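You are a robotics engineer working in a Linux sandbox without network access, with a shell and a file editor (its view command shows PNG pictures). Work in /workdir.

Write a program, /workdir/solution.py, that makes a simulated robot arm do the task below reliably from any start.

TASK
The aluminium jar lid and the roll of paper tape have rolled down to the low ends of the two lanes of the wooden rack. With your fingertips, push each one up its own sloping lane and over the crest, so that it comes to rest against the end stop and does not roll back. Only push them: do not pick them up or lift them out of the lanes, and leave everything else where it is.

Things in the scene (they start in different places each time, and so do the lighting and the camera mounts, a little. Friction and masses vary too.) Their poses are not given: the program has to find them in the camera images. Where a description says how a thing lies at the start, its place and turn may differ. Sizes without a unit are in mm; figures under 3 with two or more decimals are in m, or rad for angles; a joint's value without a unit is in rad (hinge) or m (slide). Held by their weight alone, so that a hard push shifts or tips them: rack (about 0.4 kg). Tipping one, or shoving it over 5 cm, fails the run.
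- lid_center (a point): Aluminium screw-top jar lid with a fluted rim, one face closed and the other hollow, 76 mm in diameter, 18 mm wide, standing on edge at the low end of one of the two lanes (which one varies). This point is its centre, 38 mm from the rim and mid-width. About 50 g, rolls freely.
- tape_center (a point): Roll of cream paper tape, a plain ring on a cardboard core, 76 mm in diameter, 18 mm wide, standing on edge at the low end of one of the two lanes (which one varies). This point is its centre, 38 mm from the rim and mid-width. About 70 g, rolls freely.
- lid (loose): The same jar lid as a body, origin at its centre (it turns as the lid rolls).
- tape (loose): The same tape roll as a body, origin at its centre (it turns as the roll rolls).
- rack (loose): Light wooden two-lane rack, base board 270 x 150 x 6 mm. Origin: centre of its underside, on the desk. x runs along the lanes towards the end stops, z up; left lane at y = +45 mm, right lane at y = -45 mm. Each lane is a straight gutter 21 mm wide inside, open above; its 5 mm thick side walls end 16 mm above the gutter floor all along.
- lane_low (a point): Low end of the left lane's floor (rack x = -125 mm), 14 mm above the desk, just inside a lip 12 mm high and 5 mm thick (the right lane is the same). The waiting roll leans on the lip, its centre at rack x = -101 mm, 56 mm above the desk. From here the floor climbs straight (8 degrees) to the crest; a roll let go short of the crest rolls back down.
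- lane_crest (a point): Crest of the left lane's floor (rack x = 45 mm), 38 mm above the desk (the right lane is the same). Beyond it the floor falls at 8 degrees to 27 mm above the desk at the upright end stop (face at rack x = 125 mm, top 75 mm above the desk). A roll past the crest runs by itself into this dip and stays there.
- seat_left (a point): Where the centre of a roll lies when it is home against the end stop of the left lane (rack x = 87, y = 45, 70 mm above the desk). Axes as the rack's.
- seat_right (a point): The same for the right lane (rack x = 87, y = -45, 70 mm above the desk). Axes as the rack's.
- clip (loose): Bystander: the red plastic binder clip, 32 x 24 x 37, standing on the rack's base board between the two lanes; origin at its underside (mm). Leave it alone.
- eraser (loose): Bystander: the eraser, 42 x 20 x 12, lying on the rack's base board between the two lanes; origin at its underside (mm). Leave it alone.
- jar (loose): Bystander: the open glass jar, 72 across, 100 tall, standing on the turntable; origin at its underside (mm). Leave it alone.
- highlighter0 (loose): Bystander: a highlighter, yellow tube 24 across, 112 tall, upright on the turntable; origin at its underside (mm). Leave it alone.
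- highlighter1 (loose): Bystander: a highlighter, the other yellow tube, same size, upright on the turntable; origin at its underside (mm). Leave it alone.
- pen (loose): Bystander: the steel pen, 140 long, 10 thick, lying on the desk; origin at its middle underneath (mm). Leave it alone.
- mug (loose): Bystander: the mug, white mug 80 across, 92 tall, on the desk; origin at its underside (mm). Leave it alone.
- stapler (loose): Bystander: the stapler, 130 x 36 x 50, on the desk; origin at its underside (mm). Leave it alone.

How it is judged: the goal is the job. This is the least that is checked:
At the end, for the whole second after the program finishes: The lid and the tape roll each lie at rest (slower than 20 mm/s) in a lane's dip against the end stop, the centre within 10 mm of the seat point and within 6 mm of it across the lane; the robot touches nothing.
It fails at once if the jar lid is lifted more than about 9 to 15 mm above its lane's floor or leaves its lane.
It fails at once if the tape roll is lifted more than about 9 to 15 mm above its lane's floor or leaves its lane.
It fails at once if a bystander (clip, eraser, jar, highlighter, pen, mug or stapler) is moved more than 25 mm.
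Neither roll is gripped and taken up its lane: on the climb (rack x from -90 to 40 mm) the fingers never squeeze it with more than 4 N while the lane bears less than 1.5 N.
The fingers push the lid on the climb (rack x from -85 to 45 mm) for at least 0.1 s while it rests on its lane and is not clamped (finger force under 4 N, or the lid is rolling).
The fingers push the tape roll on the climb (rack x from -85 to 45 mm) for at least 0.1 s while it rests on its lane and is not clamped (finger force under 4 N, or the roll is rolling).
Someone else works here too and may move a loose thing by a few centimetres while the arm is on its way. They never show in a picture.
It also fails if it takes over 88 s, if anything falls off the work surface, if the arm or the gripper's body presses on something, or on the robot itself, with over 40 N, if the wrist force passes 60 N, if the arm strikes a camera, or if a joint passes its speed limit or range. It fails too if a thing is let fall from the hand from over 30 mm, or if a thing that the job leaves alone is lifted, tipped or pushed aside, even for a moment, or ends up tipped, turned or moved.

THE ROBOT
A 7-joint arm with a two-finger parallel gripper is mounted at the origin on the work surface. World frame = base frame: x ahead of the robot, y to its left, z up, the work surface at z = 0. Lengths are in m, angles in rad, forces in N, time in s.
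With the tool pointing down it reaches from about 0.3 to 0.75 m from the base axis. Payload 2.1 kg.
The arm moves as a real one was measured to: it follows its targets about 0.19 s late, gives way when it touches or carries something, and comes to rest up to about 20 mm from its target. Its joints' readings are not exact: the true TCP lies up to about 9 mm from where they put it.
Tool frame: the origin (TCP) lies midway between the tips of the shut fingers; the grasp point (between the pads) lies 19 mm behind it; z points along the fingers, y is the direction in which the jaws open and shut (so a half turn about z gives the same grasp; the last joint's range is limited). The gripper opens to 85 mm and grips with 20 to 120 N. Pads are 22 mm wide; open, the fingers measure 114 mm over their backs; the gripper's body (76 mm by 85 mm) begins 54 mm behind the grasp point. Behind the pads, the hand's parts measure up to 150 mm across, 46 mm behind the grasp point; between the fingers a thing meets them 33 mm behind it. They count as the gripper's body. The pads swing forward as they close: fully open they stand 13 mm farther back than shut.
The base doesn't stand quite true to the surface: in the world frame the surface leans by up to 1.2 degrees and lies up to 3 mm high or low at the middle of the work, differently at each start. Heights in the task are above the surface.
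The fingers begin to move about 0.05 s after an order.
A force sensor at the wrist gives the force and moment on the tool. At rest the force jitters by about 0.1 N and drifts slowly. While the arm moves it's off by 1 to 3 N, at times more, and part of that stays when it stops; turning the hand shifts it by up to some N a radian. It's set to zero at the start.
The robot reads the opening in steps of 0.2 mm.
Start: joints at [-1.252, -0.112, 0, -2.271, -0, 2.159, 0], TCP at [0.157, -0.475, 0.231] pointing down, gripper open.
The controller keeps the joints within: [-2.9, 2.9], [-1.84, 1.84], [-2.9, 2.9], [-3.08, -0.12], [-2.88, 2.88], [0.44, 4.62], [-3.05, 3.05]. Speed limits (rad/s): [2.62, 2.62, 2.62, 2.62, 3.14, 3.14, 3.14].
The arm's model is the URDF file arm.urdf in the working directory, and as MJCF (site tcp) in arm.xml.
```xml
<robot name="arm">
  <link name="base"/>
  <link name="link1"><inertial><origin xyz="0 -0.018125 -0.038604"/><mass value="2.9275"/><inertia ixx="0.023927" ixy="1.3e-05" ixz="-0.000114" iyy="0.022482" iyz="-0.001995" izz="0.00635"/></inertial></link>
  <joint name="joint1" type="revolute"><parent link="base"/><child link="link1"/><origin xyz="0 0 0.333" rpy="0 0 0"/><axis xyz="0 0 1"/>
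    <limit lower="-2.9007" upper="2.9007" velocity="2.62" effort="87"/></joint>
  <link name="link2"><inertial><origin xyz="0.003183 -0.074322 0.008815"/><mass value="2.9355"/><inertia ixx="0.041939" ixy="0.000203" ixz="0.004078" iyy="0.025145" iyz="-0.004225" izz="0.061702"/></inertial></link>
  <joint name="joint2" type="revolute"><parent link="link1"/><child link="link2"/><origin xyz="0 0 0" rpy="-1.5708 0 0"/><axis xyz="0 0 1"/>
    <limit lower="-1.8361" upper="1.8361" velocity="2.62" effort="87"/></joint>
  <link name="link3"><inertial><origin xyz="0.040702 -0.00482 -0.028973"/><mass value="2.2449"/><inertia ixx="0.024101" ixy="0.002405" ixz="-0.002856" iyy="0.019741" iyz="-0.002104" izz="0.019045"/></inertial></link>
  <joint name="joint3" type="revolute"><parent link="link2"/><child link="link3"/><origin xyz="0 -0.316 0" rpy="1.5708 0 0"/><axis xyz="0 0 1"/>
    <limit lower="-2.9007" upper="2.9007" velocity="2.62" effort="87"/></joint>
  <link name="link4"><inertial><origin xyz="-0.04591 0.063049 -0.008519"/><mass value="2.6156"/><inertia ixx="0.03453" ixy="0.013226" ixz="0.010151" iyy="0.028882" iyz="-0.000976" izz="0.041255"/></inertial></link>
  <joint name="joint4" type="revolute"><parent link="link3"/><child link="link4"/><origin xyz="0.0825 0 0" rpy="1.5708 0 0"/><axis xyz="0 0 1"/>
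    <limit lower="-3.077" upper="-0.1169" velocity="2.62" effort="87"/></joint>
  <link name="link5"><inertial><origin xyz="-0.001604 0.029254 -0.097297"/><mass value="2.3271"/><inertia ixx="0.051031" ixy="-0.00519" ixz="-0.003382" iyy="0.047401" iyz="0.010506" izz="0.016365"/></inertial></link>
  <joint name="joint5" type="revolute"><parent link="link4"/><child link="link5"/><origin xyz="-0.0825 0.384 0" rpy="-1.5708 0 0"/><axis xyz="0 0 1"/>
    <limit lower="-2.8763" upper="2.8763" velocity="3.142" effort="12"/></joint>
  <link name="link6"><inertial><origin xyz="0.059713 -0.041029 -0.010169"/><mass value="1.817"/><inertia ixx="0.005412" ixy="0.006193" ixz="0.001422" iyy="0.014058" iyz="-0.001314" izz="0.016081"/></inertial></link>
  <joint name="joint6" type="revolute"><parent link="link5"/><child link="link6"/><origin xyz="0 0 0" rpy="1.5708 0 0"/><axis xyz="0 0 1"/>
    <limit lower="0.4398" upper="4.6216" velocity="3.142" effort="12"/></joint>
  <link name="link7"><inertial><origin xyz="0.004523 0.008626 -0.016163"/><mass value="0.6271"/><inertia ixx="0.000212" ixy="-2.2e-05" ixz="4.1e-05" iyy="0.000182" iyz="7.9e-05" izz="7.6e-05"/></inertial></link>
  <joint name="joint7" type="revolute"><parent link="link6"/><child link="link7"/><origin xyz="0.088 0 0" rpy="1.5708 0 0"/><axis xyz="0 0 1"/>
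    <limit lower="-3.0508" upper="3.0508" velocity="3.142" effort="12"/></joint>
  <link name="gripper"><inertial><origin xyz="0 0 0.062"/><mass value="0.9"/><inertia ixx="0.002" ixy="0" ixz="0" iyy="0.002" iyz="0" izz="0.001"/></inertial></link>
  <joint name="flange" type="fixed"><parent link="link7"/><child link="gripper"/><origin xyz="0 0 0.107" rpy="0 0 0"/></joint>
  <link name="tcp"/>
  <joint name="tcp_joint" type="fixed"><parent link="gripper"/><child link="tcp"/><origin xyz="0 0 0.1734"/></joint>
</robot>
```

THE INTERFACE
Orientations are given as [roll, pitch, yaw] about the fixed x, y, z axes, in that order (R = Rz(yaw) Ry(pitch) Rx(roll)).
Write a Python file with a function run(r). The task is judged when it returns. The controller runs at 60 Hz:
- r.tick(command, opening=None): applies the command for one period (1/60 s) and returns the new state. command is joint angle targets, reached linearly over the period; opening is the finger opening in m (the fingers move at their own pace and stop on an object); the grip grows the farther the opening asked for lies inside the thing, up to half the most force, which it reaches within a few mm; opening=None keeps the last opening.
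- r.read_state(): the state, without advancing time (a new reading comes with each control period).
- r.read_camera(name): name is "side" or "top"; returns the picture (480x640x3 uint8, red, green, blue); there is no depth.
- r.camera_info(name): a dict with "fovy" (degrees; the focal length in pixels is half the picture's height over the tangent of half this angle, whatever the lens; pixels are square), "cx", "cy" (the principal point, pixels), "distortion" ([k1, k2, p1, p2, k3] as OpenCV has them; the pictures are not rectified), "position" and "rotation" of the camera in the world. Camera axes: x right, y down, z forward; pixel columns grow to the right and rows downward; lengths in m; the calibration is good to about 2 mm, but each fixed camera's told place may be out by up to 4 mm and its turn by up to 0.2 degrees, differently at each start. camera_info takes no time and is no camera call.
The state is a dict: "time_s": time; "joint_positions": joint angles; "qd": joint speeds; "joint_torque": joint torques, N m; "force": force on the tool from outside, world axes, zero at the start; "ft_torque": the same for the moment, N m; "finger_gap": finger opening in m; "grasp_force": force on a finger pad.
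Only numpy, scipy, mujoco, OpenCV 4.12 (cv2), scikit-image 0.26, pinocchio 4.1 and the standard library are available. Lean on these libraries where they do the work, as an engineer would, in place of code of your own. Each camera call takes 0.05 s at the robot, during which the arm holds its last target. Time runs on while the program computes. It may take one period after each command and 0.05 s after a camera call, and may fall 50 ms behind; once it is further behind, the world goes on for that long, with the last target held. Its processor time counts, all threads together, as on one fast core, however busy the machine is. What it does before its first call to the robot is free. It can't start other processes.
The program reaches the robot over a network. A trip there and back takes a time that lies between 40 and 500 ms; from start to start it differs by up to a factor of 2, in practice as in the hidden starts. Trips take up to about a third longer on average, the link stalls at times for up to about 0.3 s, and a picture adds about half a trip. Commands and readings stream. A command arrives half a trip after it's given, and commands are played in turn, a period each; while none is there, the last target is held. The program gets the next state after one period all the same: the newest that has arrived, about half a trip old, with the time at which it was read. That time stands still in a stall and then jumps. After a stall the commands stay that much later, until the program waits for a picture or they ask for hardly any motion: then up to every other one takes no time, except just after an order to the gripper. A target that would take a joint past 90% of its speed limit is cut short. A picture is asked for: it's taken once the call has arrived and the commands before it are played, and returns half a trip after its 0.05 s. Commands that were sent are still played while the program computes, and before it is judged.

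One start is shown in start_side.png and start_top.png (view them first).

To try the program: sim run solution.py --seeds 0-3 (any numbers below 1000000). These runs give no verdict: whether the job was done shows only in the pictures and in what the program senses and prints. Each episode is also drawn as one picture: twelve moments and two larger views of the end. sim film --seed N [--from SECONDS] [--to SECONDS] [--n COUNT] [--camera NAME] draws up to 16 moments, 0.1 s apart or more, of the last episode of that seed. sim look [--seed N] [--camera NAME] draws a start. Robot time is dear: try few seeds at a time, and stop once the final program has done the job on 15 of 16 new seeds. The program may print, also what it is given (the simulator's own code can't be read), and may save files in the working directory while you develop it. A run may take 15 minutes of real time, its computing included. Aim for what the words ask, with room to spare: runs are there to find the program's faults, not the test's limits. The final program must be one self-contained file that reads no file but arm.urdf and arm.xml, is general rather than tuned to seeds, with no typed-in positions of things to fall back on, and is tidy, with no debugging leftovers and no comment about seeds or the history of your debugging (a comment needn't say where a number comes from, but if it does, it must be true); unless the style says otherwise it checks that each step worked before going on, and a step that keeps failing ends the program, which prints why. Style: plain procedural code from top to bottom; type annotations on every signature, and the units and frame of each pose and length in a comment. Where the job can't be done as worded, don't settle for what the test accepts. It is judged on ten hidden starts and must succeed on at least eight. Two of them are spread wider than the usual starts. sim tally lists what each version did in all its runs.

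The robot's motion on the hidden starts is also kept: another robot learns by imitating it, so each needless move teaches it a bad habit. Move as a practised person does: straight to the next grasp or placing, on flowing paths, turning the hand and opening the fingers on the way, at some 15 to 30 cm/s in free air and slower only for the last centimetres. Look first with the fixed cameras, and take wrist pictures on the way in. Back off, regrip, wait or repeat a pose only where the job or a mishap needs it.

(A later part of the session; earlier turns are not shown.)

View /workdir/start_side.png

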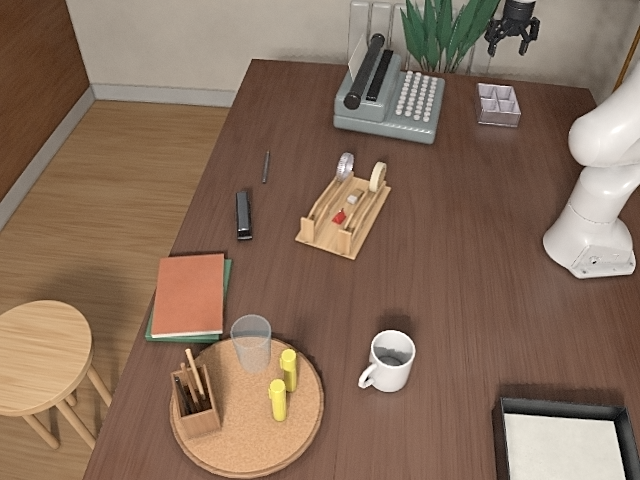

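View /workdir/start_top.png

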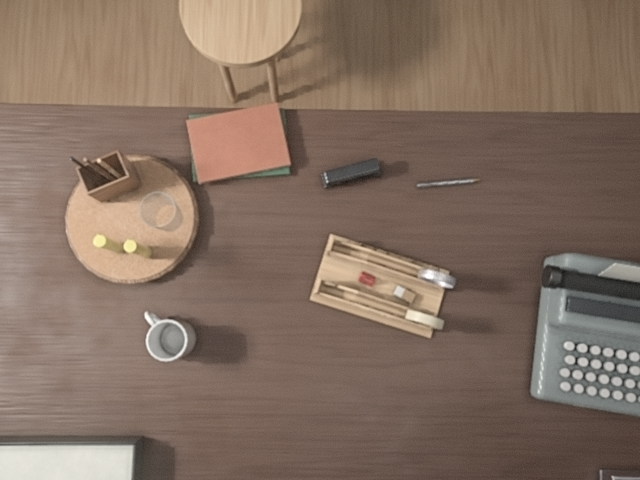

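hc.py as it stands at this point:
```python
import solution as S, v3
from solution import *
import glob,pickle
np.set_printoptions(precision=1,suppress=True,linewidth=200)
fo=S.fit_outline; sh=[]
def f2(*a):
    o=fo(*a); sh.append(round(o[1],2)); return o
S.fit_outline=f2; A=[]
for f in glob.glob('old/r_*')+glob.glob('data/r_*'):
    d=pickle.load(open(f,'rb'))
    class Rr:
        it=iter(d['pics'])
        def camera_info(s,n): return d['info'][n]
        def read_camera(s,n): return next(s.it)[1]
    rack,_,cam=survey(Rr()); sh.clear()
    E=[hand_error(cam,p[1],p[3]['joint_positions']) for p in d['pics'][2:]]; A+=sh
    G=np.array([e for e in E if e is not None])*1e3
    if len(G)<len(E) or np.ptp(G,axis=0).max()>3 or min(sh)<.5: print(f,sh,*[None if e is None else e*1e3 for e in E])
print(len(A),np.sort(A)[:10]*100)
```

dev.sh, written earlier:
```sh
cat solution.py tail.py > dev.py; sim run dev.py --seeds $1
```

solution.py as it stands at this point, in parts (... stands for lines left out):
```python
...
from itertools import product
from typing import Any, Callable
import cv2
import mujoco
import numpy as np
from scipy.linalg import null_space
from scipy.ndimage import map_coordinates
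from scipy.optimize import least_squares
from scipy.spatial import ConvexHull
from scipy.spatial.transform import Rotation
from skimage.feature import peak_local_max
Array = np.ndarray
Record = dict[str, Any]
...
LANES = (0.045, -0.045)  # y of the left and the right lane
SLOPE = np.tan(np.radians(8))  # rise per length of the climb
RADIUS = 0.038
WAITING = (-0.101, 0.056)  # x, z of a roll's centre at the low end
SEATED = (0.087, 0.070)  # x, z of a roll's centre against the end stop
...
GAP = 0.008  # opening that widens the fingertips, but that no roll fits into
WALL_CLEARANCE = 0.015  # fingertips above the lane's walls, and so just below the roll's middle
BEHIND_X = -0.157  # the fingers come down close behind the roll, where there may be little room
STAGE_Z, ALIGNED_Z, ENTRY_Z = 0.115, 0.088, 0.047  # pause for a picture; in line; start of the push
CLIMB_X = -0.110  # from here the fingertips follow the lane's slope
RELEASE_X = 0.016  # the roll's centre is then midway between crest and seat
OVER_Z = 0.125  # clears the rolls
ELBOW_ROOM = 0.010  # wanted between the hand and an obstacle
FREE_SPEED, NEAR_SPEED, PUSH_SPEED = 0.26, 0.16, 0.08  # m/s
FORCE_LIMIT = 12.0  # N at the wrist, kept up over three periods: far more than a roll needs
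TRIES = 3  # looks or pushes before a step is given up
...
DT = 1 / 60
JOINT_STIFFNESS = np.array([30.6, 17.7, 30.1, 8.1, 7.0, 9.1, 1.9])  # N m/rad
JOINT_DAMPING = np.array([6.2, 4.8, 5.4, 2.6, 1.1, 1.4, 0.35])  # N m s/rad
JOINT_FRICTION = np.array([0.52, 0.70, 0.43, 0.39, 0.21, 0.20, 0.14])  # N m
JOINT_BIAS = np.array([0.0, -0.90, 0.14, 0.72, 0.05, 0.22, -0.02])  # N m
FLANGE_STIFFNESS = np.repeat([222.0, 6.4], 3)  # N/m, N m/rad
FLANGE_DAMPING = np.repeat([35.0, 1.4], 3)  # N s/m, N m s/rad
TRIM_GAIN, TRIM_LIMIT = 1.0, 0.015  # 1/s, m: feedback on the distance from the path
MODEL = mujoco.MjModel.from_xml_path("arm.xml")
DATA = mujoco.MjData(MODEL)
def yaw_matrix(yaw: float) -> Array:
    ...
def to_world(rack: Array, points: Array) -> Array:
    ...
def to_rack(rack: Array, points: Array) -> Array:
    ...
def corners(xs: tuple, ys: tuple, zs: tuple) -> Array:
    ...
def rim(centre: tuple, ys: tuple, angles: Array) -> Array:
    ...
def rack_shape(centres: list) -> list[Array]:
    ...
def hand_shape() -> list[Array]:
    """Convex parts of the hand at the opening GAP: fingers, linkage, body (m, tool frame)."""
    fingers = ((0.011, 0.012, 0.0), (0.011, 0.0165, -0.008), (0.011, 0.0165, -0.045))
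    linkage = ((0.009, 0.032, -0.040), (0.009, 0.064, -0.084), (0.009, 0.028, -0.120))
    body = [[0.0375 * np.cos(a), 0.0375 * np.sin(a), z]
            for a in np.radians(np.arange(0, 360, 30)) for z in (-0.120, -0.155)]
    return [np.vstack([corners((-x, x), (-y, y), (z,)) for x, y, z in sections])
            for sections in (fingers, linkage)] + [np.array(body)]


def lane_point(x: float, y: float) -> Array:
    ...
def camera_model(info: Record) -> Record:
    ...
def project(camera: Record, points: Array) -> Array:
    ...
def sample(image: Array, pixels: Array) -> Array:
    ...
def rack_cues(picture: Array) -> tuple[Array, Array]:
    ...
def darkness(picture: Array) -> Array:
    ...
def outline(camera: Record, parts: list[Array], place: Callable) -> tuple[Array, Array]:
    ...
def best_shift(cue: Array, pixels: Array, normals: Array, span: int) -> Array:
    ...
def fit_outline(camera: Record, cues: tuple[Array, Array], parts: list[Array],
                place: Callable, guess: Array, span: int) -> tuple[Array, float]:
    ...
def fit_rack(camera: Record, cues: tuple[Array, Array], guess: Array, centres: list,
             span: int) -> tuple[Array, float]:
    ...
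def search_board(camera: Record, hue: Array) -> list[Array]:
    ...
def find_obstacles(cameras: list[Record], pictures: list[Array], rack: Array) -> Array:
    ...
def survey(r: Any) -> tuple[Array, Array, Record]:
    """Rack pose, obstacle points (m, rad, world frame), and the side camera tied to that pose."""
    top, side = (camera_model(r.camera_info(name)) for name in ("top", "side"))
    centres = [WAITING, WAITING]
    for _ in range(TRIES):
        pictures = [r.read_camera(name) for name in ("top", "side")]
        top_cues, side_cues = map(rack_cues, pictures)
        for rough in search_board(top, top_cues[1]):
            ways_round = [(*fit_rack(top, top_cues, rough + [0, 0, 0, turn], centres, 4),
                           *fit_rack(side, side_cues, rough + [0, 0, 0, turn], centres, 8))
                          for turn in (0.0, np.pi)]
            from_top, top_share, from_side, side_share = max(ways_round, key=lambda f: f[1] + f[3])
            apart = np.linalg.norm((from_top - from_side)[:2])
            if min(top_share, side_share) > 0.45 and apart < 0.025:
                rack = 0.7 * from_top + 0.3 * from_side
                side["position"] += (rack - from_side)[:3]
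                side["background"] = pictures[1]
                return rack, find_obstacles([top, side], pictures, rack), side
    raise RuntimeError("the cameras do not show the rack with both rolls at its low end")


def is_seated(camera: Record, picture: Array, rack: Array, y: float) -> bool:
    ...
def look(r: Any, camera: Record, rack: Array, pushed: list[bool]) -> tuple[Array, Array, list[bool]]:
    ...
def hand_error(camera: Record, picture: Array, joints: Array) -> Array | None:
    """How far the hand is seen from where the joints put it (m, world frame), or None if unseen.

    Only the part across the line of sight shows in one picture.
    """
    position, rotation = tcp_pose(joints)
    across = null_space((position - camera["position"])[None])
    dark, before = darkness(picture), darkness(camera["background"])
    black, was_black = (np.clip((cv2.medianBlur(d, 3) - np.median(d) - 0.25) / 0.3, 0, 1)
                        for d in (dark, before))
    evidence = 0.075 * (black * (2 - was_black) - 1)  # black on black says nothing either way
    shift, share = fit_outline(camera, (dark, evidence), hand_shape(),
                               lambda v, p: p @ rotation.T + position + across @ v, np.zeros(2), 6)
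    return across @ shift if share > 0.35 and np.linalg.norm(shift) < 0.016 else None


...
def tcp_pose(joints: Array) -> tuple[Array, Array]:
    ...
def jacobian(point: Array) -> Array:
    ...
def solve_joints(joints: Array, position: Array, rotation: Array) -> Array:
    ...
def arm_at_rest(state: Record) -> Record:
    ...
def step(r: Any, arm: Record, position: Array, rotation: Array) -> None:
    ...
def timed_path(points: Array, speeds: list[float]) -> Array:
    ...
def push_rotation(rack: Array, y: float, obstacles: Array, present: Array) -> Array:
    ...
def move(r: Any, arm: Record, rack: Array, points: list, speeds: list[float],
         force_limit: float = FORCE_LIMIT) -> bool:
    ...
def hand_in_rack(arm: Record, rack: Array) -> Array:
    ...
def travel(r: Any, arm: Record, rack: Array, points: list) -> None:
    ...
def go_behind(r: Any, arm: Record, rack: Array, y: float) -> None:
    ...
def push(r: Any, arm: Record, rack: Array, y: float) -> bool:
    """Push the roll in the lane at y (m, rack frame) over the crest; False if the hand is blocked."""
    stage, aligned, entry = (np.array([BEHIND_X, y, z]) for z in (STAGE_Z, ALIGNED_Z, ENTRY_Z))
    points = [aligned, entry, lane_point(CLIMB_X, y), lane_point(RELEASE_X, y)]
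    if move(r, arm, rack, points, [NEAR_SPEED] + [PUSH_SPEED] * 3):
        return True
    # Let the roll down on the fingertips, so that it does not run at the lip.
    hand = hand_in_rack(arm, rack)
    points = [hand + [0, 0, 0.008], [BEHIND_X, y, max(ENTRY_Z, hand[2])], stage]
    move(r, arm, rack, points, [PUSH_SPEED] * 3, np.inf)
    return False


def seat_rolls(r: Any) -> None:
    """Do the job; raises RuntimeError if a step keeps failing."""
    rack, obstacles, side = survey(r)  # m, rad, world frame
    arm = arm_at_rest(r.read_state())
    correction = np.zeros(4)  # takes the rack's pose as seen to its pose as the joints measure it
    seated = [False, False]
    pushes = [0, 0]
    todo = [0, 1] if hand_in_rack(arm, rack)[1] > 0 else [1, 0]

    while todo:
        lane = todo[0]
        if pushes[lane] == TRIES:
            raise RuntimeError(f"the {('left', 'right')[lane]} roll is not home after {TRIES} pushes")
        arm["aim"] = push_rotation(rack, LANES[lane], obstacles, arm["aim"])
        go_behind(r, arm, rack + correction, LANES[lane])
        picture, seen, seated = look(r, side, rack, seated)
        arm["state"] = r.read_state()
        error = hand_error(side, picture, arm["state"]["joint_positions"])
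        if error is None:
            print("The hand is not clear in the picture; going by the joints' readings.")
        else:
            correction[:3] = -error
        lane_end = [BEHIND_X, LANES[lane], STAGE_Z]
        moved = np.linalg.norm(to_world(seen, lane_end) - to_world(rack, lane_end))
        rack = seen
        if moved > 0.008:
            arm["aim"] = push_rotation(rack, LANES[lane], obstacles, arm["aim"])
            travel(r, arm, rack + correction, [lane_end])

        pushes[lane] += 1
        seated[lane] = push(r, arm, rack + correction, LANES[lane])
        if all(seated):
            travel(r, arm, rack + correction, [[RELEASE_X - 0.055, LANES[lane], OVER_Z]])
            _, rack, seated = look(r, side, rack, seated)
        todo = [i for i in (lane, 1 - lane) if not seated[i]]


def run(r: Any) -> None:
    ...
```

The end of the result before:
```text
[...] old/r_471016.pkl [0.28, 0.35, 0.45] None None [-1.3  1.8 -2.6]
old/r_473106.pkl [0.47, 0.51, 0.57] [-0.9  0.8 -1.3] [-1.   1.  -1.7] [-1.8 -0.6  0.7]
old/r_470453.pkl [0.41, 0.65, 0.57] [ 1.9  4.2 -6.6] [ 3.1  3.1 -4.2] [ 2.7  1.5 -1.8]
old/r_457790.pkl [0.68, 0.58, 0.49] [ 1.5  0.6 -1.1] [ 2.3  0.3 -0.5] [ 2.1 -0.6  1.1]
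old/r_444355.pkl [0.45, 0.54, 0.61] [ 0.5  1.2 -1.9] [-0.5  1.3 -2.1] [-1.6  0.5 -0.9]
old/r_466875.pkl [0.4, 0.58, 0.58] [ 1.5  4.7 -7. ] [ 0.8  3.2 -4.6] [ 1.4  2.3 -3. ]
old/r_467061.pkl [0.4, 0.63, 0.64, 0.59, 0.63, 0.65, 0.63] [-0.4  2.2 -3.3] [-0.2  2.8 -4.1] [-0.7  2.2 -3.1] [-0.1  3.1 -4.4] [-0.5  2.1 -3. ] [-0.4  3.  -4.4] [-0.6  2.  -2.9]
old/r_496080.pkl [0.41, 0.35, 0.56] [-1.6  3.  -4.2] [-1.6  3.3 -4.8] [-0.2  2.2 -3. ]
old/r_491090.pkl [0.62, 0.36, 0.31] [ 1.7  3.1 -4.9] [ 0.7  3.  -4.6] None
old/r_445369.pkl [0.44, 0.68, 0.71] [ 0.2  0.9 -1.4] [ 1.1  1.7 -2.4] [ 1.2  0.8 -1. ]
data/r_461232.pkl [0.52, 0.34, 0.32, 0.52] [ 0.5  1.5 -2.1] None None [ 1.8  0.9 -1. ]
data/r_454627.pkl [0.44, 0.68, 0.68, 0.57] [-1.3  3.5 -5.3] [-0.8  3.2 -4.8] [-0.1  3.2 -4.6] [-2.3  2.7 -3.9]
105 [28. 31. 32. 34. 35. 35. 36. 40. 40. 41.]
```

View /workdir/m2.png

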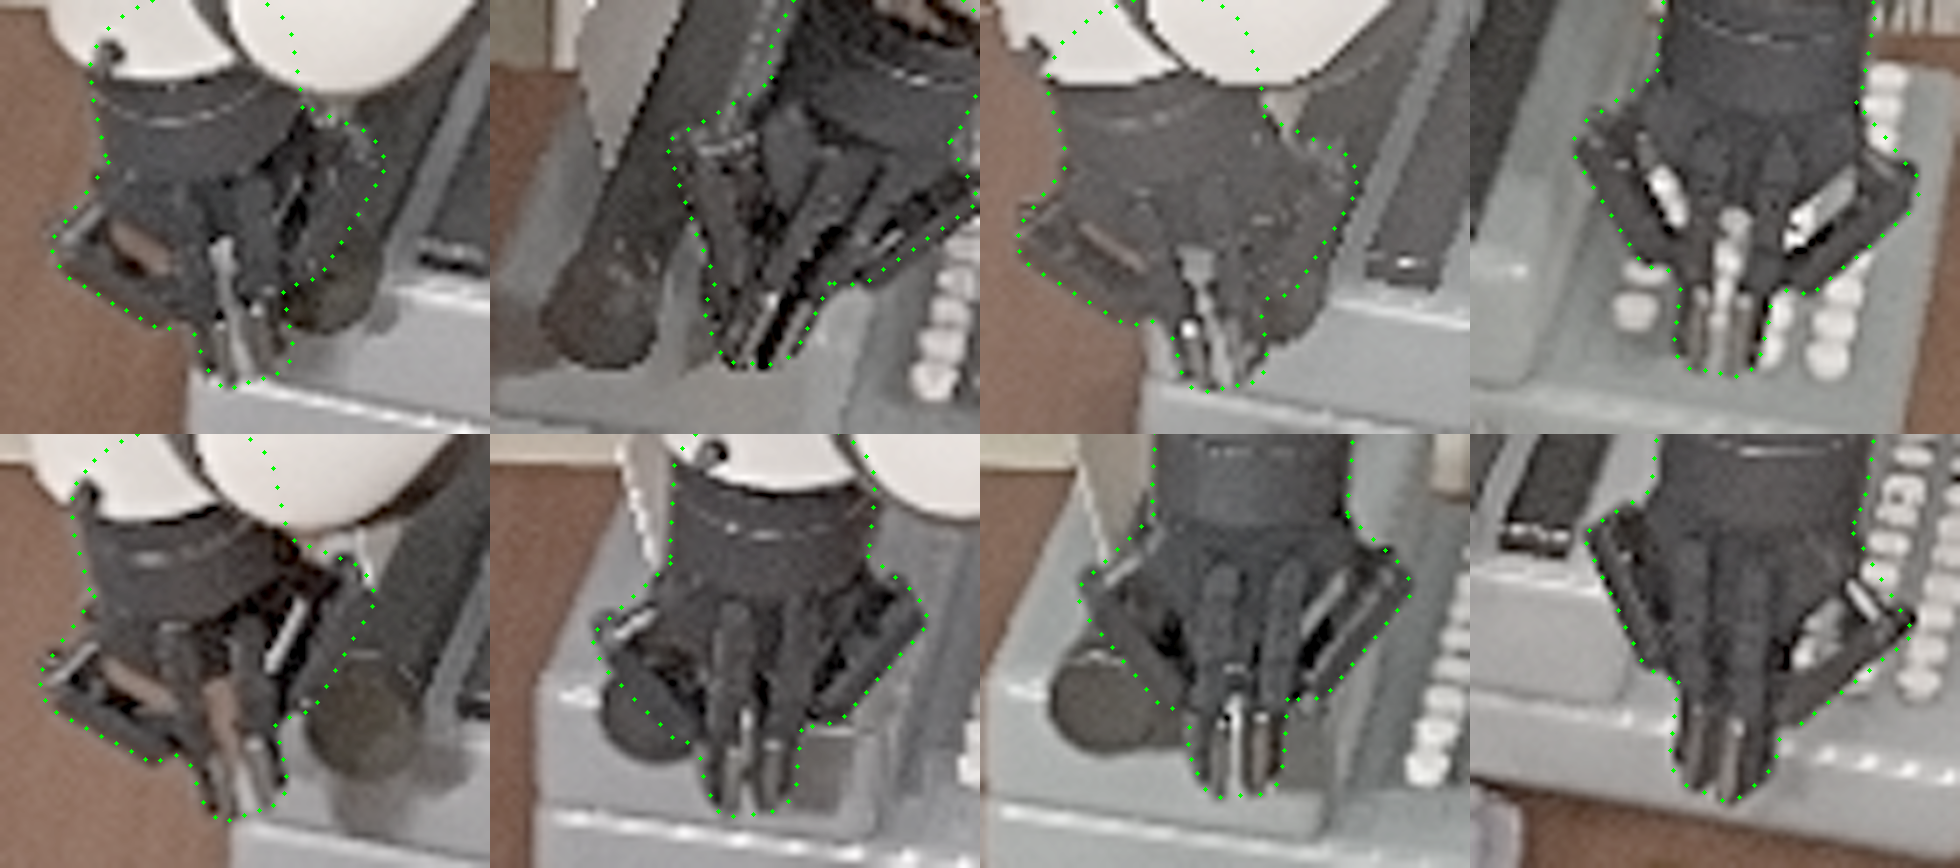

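```bash
cd /workdir; python - <<'E'
s=open('solution.py').read()
def rep(a,b,n=1):
    global s
    assert s.count(a)==n,(a,s.count(a))
    s=s.replace(a,b)
rep("share > 0.35 and","share > 0.25 and")
rep('''    if move(r, arm, rack, points, [NEAR_SPEED] + [PUSH_SPEED] * 3):''','''    if move(r, arm, rack, points, [NEAR_SPEED] + [PUSH_SPEED] * 3):''')
rep('''        lane_end = [BEHIND_X, LANES[lane], STAGE_Z]
        moved = np.linalg.norm(to_world(seen, lane_end) - to_world(rack, lane_end))
''','''        stage = [BEHIND_X, LANES[lane], STAGE_Z]  # m, rack frame
        moved = np.linalg.norm(to_world(seen, stage) - to_world(rack, stage))
''')
rep("[lane_end])","[stage])")
rep("if moved > 0.008:","if moved > 0.008:  # m: someone has shifted the rack, so line up anew")
rep("correction = np.zeros(4)  # takes the rack's pose as seen to its pose as the joints measure it","correction = np.zeros(4)  # m, rad, world frame: from the rack as seen to as the joints place it")
rep('''    """Rack pose, obstacle points (m, rad, world frame), and the side camera tied to that pose."""''','''    """Rack pose and obstacle points (m, rad, world frame), and the side camera.

    The camera is tied to that pose and keeps its picture as the background.
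    """''')
rep('''    """Convex parts of the hand at the opening GAP: fingers, linkage, body (m, tool frame)."""
''','''    """Convex parts of the hand at the opening GAP: fingers, linkage, body (m, tool frame)."""
    # Cross-sections as half thickness, half width and z.
''')
open('solution.py','w').write(s)
E
python hc.py | grep -E "None|471016|461232|491090"; sed -n '20,45p;/the job$/,$p' solution.py; awk 'length>102' solution.py; python -m pyflakes solution.py 2>&1 | head -3; mv data/r_* old/; sh dev.sh 176;  python off.py data/r_* 2>/dev/null
```

```text
old/r_471016.pkl [0.28, 0.35, 0.45] [-1.9  1.5 -2.3] [-1.   4.1 -6.3] [-1.3  1.8 -2.6]
old/r_491090.pkl [0.62, 0.36, 0.31] [ 1.7  3.1 -4.9] [ 0.7  3.  -4.6] [ 0.1  2.4 -3.4]
data/r_461232.pkl [0.52, 0.34, 0.32, 0.52] [ 0.5  1.5 -2.1] [ 1.8  1.7 -2.5] [ 1.9  1.3 -1.8] [ 1.8  0.9 -1. ]
from skimage.feature import peak_local_max

Array = np.ndarray
Record = dict[str, Any]

# The rack and the rolls (m, rack frame).
LANES = (0.045, -0.045)  # y of the left and the right lane
SLOPE = np.tan(np.radians(8))  # rise per length of the climb
RADIUS = 0.038
WAITING = (-0.101, 0.056)  # x, z of a roll's centre at the low end
SEATED = (0.087, 0.070)  # x, z of a roll's centre against the end stop

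# The push (m, rack frame; places are those of the TCP).
GAP = 0.008  # opening that widens the fingertips, but that no roll fits into
WALL_CLEARANCE = 0.015  # fingertips above the lane's walls, and so just below the roll's middle
BEHIND_X = -0.157  # the fingers come down close behind the roll, where there may be little room
STAGE_Z, ALIGNED_Z, ENTRY_Z = 0.115, 0.088, 0.047  # pause for a picture; in line; start of the push
CLIMB_X = -0.110  # from here the fingertips follow the lane's slope
RELEASE_X = 0.016  # the roll's centre is then midway between crest and seat
OVER_Z = 0.125  # clears the rolls
ELBOW_ROOM = 0.010  # wanted between the hand and an obstacle
FREE_SPEED, NEAR_SPEED, PUSH_SPEED = 0.26, 0.16, 0.08  # m/s
FORCE_LIMIT = 12.0  # N at the wrist, kept up over three periods: far more than a roll needs
TRIES = 3  # looks or pushes before a step is given up

# The arm's servo, fitted to logged motion: springs and dampers at the joints and at the flange.
# ---------------------------------------------------------------- the job

def hand_in_rack(arm: Record, rack: Array) -> Array:
    """Where the TCP has been sent (m, rack frame)."""
    return to_rack(rack, tcp_pose(arm["joints"])[0])


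def travel(r: Any, arm: Record, rack: Array, points: list) -> None:
    """Move through free air along points (m, rack frame)."""
    if not move(r, arm, rack, points, [FREE_SPEED] * len(points)):
        move(r, arm, rack, [hand_in_rack(arm, rack) + [0, 0, 0.05]], [NEAR_SPEED], np.inf)
        raise RuntimeError("the hand met something on its way")


def go_behind(r: Any, arm: Record, rack: Array, y: float) -> None:
    """Arc over the rolls to just above and behind the one in the lane at y (m, rack frame)."""
    hand = hand_in_rack(arm, rack)
    stage = np.array([BEHIND_X, y, STAGE_Z])
    back = (hand - stage) * [1, 1, 0]
    if np.linalg.norm(back) < 0.06:
        points = [stage]
    elif hand[2] > ALIGNED_Z:
        points = [stage + 0.05 * back / np.linalg.norm(back) + [0, 0, 0.04], stage]
    else:
        points = [[hand[0] - 0.055, 0.85 * hand[1] + 0.15 * y, OVER_Z], stage]
    travel(r, arm, rack, points)


def push(r: Any, arm: Record, rack: Array, y: float) -> bool:
    """Push the roll in the lane at y (m, rack frame) over the crest; False if the hand is blocked."""
    stage, aligned, entry = (np.array([BEHIND_X, y, z]) for z in (STAGE_Z, ALIGNED_Z, ENTRY_Z))
    points = [aligned, entry, lane_point(CLIMB_X, y), lane_point(RELEASE_X, y)]
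    if move(r, arm, rack, points, [NEAR_SPEED] + [PUSH_SPEED] * 3):
        return True
    # Let the roll down on the fingertips, so that it does not run at the lip.
    hand = hand_in_rack(arm, rack)
    points = [hand + [0, 0, 0.008], [BEHIND_X, y, max(ENTRY_Z, hand[2])], stage]
    move(r, arm, rack, points, [PUSH_SPEED] * 3, np.inf)
    return False


def seat_rolls(r: Any) -> None:
    """Do the job; raises RuntimeError if a step keeps failing."""
    rack, obstacles, side = survey(r)  # m, rad, world frame
    arm = arm_at_rest(r.read_state())
    correction = np.zeros(4)  # m, rad, world frame: from the rack as seen to as the joints place it
    seated = [False, False]
    pushes = [0, 0]
    todo = [0, 1] if hand_in_rack(arm, rack)[1] > 0 else [1, 0]

    while todo:
        lane = todo[0]
        if pushes[lane] == TRIES:
            raise RuntimeError(f"the {('left', 'right')[lane]} roll is not home after {TRIES} pushes")
        arm["aim"] = push_rotation(rack, LANES[lane], obstacles, arm["aim"])
        go_behind(r, arm, rack + correction, LANES[lane])
        picture, seen, seated = look(r, side, rack, seated)
        arm["state"] = r.read_state()
        error = hand_error(side, picture, arm["state"]["joint_positions"])
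        if error is None:
            print("The hand is not clear in the picture; going by the joints' readings.")
        else:
            correction[:3] = -error
        stage = [BEHIND_X, LANES[lane], STAGE_Z]  # m, rack frame
        moved = np.linalg.norm(to_world(seen, stage) - to_world(rack, stage))
        rack = seen
        if moved > 0.008:  # m: someone has shifted the rack, so line up anew
            arm["aim"] = push_rotation(rack, LANES[lane], obstacles, arm["aim"])
            travel(r, arm, rack + correction, [stage])

        pushes[lane] += 1
        seated[lane] = push(r, arm, rack + correction, LANES[lane])
        if all(seated):
            travel(r, arm, rack + correction, [[RELEASE_X - 0.055, LANES[lane], OVER_Z]])
            _, rack, seated = look(r, side, rack, seated)
        todo = [i for i in (lane, 1 - lane) if not seated[i]]


def run(r: Any) -> None:
    """Seat both rolls, and say how it went."""
    try:
        seat_rolls(r)
        print("Both rolls lie against their end stops.")
    except RuntimeError as failure:
        print(f"Stopped: {failure}.")
seed 176: ran (14.97 s, 0.18 s of it while the program computed)
  peaks (forces smoothed over 0.04 s; joint_speed as a share of its limit): {'wrist_N': 2.81, 'joint_speed': 0.47}
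  printed:
    Both rolls lie against their end stops.
    data/r_470453.pkl
seed 176 drawn, picture: /workdir/pics/film_47_176.png
1 run
data/r_470453.pkl [ 563.  -168.2    0.   115.4] [0.86, 0.85, 0.75, 0.56] camshift [-3.5 -0.3  0. ]
   d [-0.1  0.   0.   0.1] [0.82, 0.41] [False, False] hand [ 3.  -3.5 -6.6] cpu 0.031
   d [-0.5  0.3  0.  -0.3] [0.78, 0.71] [True, False] hand [ 1.3 -3.4 -3.6] cpu 0.033
   d [-0.3  0.5  0.  -0.1] [0.89, 0.57] [True, True] hand [ 0.5 -2.9 -2.2] cpu 0.034
   descent x -159.5..-156.8 F [-1.3 -0.4  1.4]   push dz -0.9..4.3 dy 1.6 xmax 15.8
   descent x -158.8..-157.3 F [-0.3  0.2 -0.1]   push dz -1.3..0.8 dy 1.4 xmax 14.4
mean hand [ 2.3  2.8 -4.1] [0.3 1.  1.8]
```

```bash
cd /workdir; sim run solution.py --seeds 5000-5007 | grep -v -e drawn -e printed; sim run solution.py --seeds 5008-5015 | grep -v -e drawn -e printed; python - <<'E'
import cv2,glob,numpy as np
T=[]
for s in range(5000,5016):
    im=cv2.imread(glob.glob('pics/film_*_%d.png'%s)[0])
    a=cv2.resize(im[55:185,85:235],(240,208),interpolation=cv2.INTER_CUBIC); a=np.vstack([a,cv2.resize(im[505:635,985:1135],(240,208),interpolation=cv2.INTER_CUBIC)])
    b=cv2.resize(im[800:1000,820:1000],(374,416),interpolation=cv2.INTER_CUBIC); cv2.putText(b,str(s),(5,20),0,.7,(0,255,255),2)
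    T.append(np.hstack([a,b]))
for k in (0,1): cv2.imwrite('f%d.png'%k,np.vstack([np.hstack(T[8*k+i:8*k+i+2]) for i in range(0,8,2)]))
E
sim tally | tail -8
```

View /workdir/f0.png

View /workdir/f1.png

```text
seed 5000: ran (15.37 s, 0.11 s of it while the program computed)
  peaks (forces smoothed over 0.04 s; joint_speed as a share of its limit): {'wrist_N': 3.04, 'joint_speed': 0.39}
    Both rolls lie against their end stops.
seed 5001: ran (15.49 s, 0.11 s of it while the program computed)
  peaks (forces smoothed over 0.04 s; joint_speed as a share of its limit): {'wrist_N': 3.07, 'joint_speed': 0.36}
    Both rolls lie against their end stops.
seed 5002: ran (14.73 s, 0.1 s of it while the program computed)
  peaks (forces smoothed over 0.04 s; joint_speed as a share of its limit): {'wrist_N': 3.05, 'joint_speed': 0.37}
    Both rolls lie against their end stops.
seed 5003: ran (15.2 s, 0.1 s of it while the program computed)
  peaks (forces smoothed over 0.04 s; joint_speed as a share of its limit): {'wrist_N': 2.55, 'joint_speed': 0.32}
    Both rolls lie against their end stops.
seed 5004: ran (14.85 s, 0.1 s of it while the program computed)
  peaks (forces smoothed over 0.04 s; joint_speed as a share of its limit): {'wrist_N': 3.04, 'joint_speed': 0.36}
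    Both rolls lie against their end stops.
seed 5005: ran (15.24 s, 0.1 s of it while the program computed)
  peaks (forces smoothed over 0.04 s; joint_speed as a share of its limit): {'wrist_N': 3.05, 'joint_speed': 0.42}
    Both rolls lie against their end stops.
seed 5006: ran (14.96 s, 0.11 s of it while the program computed)
  peaks (forces smoothed over 0.04 s; joint_speed as a share of its limit): {'wrist_N': 3.07, 'joint_speed': 0.28}
    Both rolls lie against their end stops.
seed 5007: ran (14.22 s, 0.1 s of it while the program computed)
  peaks (forces smoothed over 0.04 s; joint_speed as a share of its limit): {'wrist_N': 2.97, 'joint_speed': 0.49}
    Both rolls lie against their end stops.
8 run
seed 5008: ran (14.52 s, 0.1 s of it while the program computed)
  peaks (forces smoothed over 0.04 s; joint_speed as a share of its limit): {'wrist_N': 2.86, 'joint_speed': 0.38}
    Both rolls lie against their end stops.
seed 5009: ran (14.68 s, 0.1 s of it while the program computed)
  peaks (forces smoothed over 0.04 s; joint_speed as a share of its limit): {'wrist_N': 2.83, 'joint_speed': 0.31}
    Both rolls lie against their end stops.
seed 5010: ran (14.89 s, 0.12 s of it while the program computed)
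  peaks (forces smoothed over 0.04 s; joint_speed as a share of its limit): {'wrist_N': 3.05, 'joint_speed': 0.37}
    Both rolls lie against their end stops.
seed 5011: ran (14.57 s, 0.12 s of it while the program computed)
  peaks (forces smoothed over 0.04 s; joint_speed as a share of its limit): {'wrist_N': 2.89, 'joint_speed': 0.33}
    Both rolls lie against their end stops.
seed 5012: ran (14.05 s, 0.08 s of it while the program computed)
  peaks (forces smoothed over 0.04 s; joint_speed as a share of its limit): {'wrist_N': 2.88, 'joint_speed': 0.33}
    Both rolls lie against their end stops.
seed 5013: ran (14.97 s, 0.07 s of it while the program computed)
  peaks (forces smoothed over 0.04 s; joint_speed as a share of its limit): {'wrist_N': 2.85, 'joint_speed': 0.44}
    Both rolls lie against their end stops.
seed 5014: ran (14.45 s, 0.1 s of it while the program computed)
  peaks (forces smoothed over 0.04 s; joint_speed as a share of its limit): {'wrist_N': 3.04, 'joint_speed': 0.32}
    Both rolls lie against their end stops.
seed 5015: ran (14.47 s, 0.1 s of it while the program computed)
  peaks (forces smoothed over 0.04 s; joint_speed as a share of its limit): {'wrist_N': 2.9, 'joint_speed': 0.28}
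    Both rolls lie against their end stops.
8 run
version 5, dev.py: 3 runs, on seeds 20-22; peak wrist force 2 N, highest fall 0 mm, largest shift of a thing to be left alone 5 mm
version 6, dev.py: 4 runs, on seeds 114,136-137,156; peak wrist force 26 N, highest fall 0 mm, largest shift of a thing to be left alone 0 mm
version 7, dev.py: 4 runs, on seeds 30-33; peak wrist force 3 N, highest fall 0 mm, largest shift of a thing to be left alone 0 mm
version 8, dev.py: 8 runs, on seeds 114,136,156,168,176,190,209,262; peak wrist force 20 N, highest fall 10 mm, largest shift of a thing to be left alone 14 mm
version 9, dev.py: 6 runs, on seeds 136,168,176,178,189-190; peak wrist force 3 N, highest fall 0 mm, largest shift of a thing to be left alone 8 mm
version 10, dev.py: 2 runs, on seeds 23-24; peak wrist force 3 N, highest fall 0 mm, largest shift of a thing to be left alone 0 mm
version 11, dev.py: 1 runs, on seeds 176; peak wrist force 3 N, highest fall 0 mm, largest shift of a thing to be left alone 0 mm
version 12, solution.py as it stands: 16 runs, on seeds 5000-5015; peak wrist force 3 N, highest fall 0 mm, largest shift of a thing to be left alone 1 mm
```

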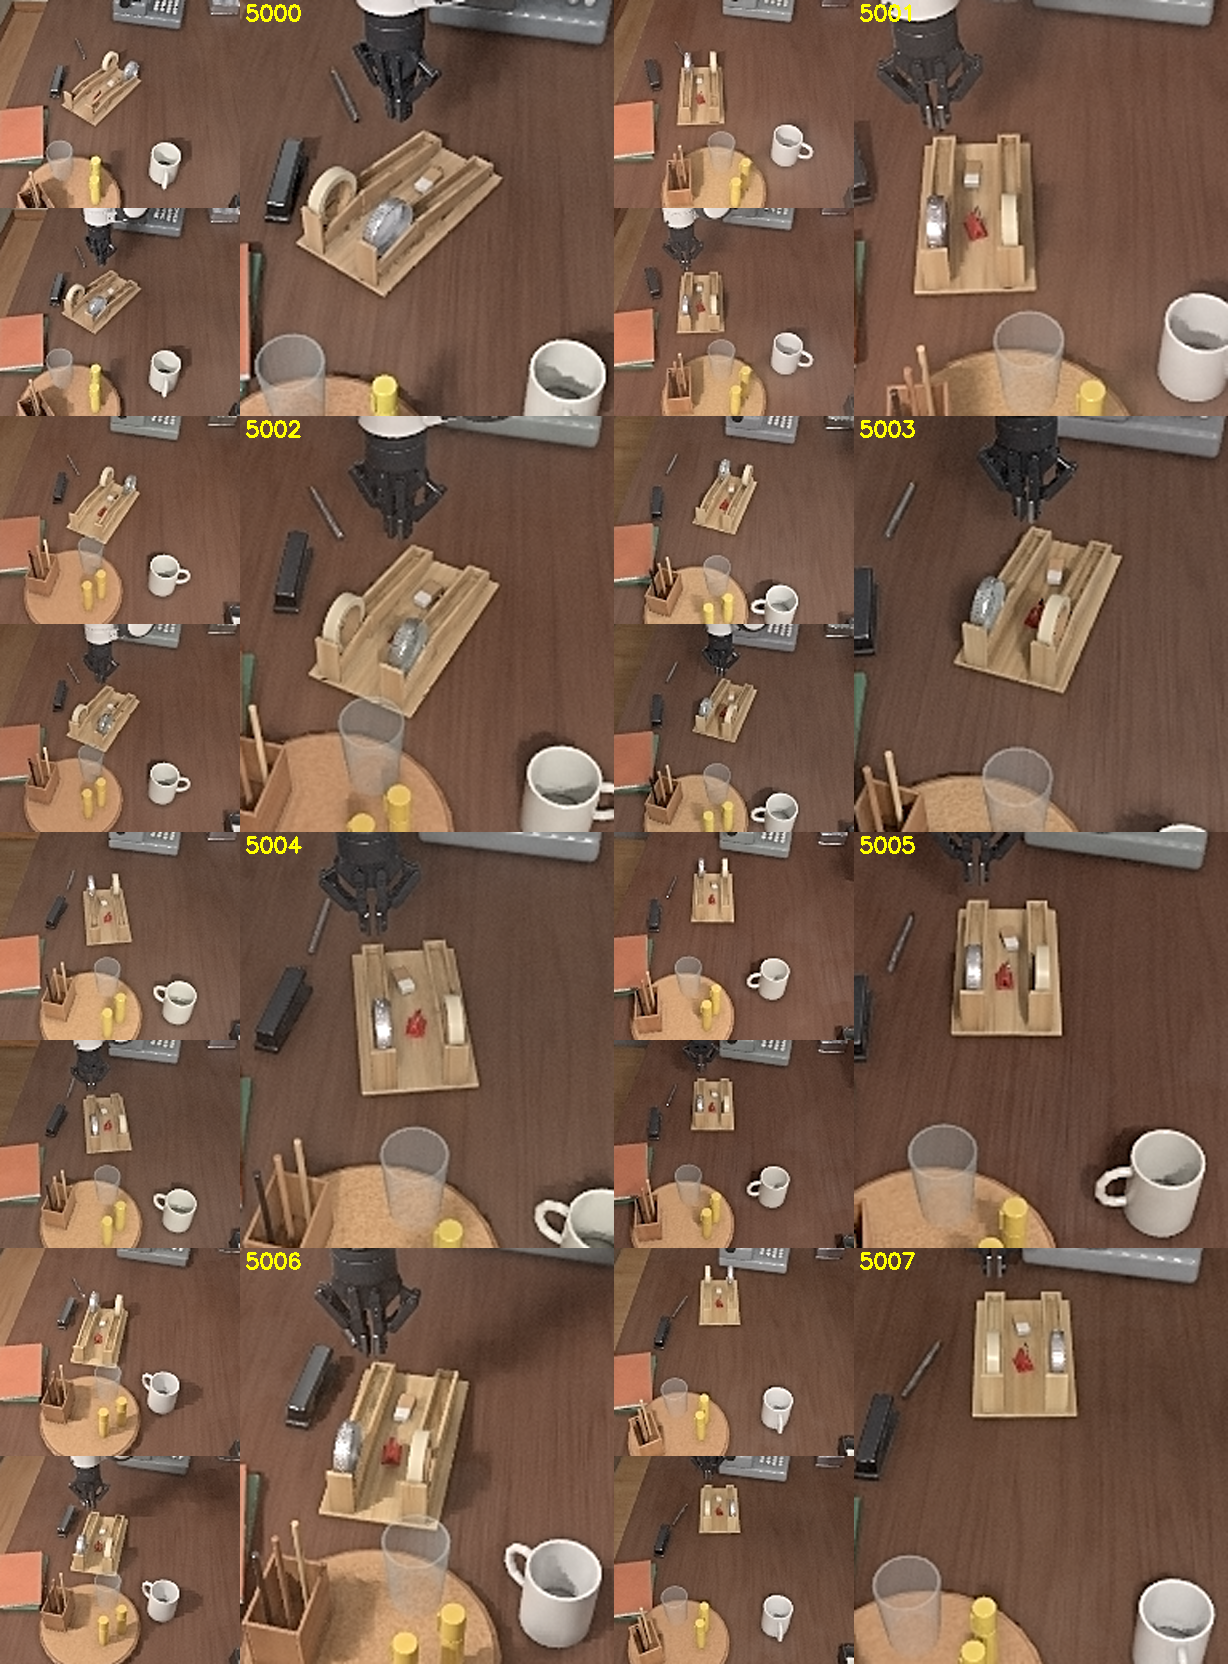

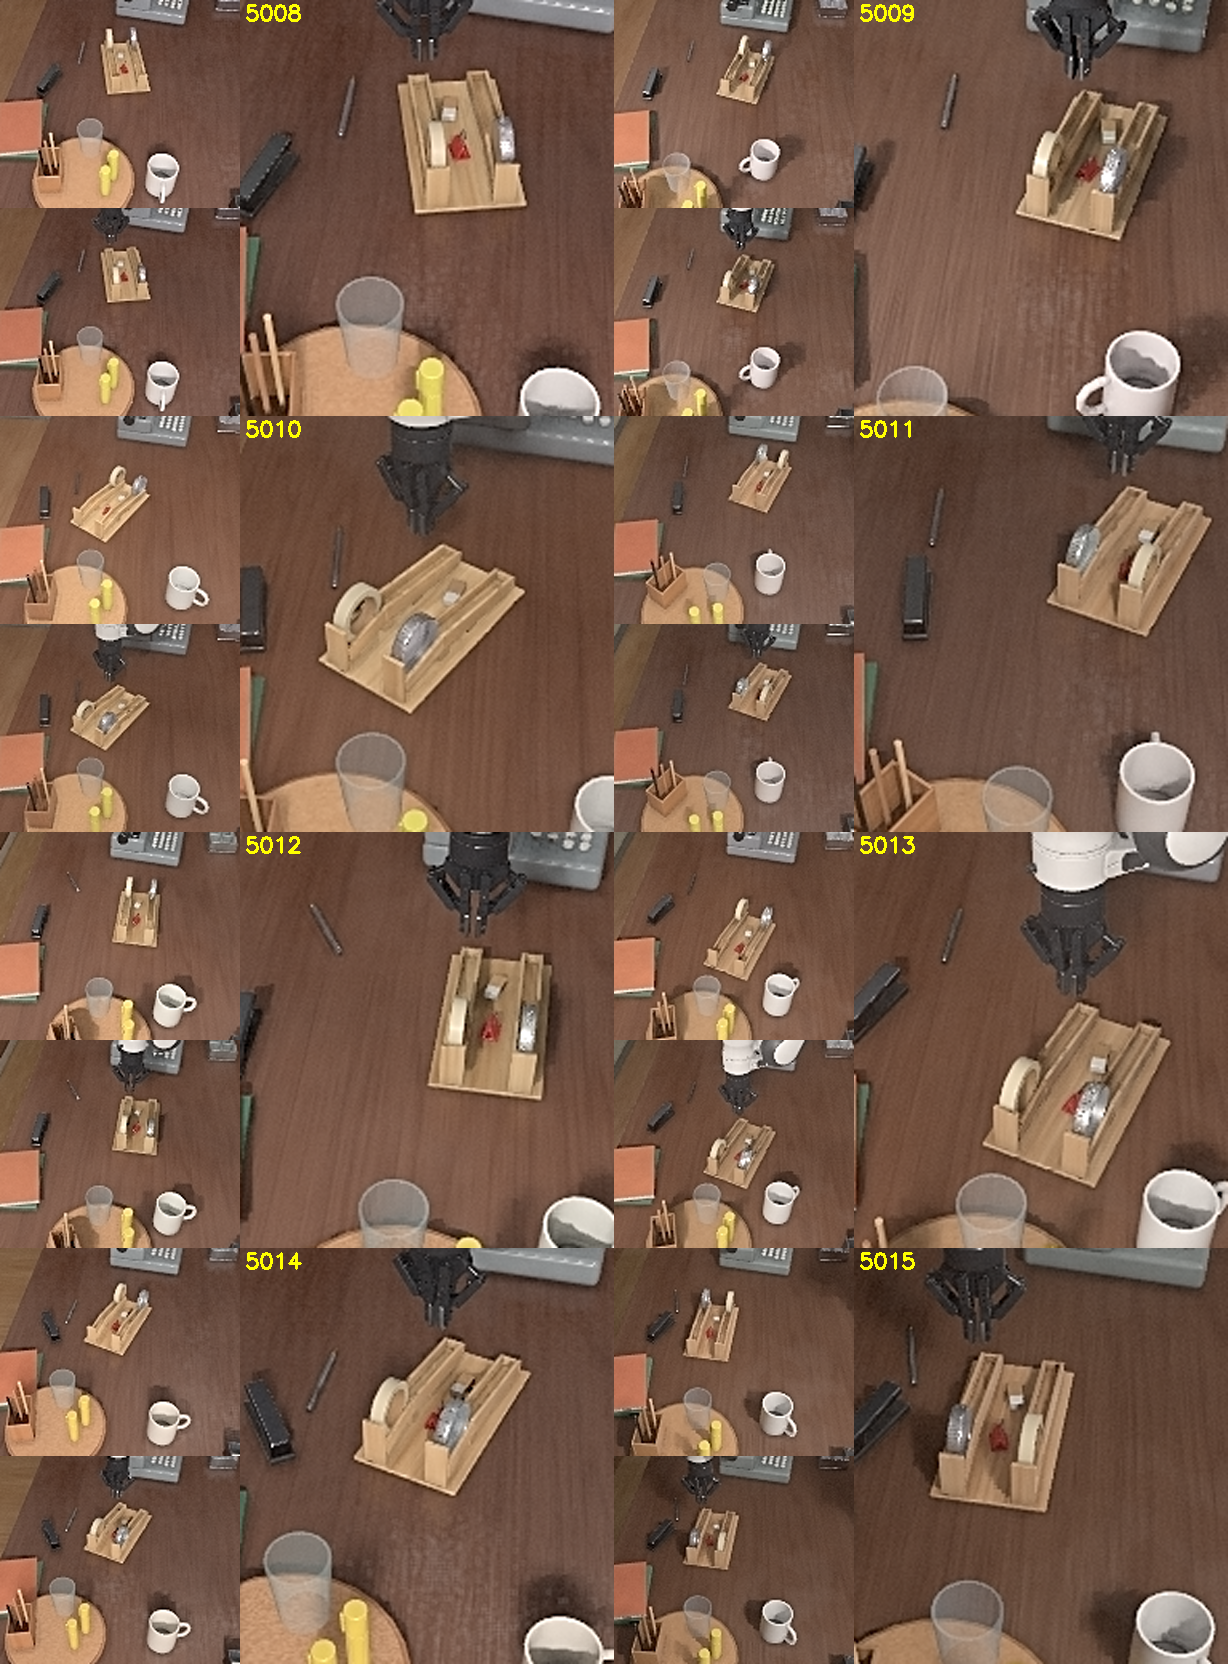

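```bash
cd /workdir; sim tally; mkdir -p devfiles; mv data old looks an.py cl.py cs.py dev.py dev.sh exp.py grab.py hc.py hm.py hv.py idn.py inj.py ob.py off.py rob.py tail.py trk.py tw.py v1.py v2.py v3.py vis.py w.py m.png m2.png f0.png f1.png devfiles/; ls; grep -n -i -E "seed|debug|pickle|open\(" solution.py
```

```text
version 1, grab.py: 4 runs, on seeds 0-3; peak wrist force 0 N, highest fall 0 mm, largest shift of a thing to be left alone 0 mm
version 2, exp.py: 3 runs, on seeds 0-2; peak wrist force 1 N, highest fall 0 mm, largest shift of a thing to be left alone 0 mm
version 3, dev.py: 4 runs, on seeds 0-3; peak wrist force 2 N, highest fall 0 mm, largest shift of a thing to be left alone 0 mm
version 4, dev.py: 8 runs, on seeds 8-15; peak wrist force 2 N, highest fall 0 mm, largest shift of a thing to be left alone 1 mm
version 5, dev.py: 3 runs, on seeds 20-22; peak wrist force 2 N, highest fall 0 mm, largest shift of a thing to be left alone 5 mm
version 6, dev.py: 4 runs, on seeds 114,136-137,156; peak wrist force 26 N, highest fall 0 mm, largest shift of a thing to be left alone 0 mm
version 7, dev.py: 4 runs, on seeds 30-33; peak wrist force 3 N, highest fall 0 mm, largest shift of a thing to be left alone 0 mm
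version 8, dev.py: 8 runs, on seeds 114,136,156,168,176,190,209,262; peak wrist force 20 N, highest fall 10 mm, largest shift of a thing to be left alone 14 mm
version 9, dev.py: 6 runs, on seeds 136,168,176,178,189-190; peak wrist force 3 N, highest fall 0 mm, largest shift of a thing to be left alone 8 mm
version 10, dev.py: 2 runs, on seeds 23-24; peak wrist force 3 N, highest fall 0 mm, largest shift of a thing to be left alone 0 mm
version 11, dev.py: 1 runs, on seeds 176; peak wrist force 3 N, highest fall 0 mm, largest shift of a thing to be left alone 0 mm
version 12, solution.py as it stands: 16 runs, on seeds 5000-5015; peak wrist force 3 N, highest fall 0 mm, largest shift of a thing to be left alone 1 mm
arm.urdf
arm.xml
devfiles
pics
solution.py
start_side.png
start_top.png
```

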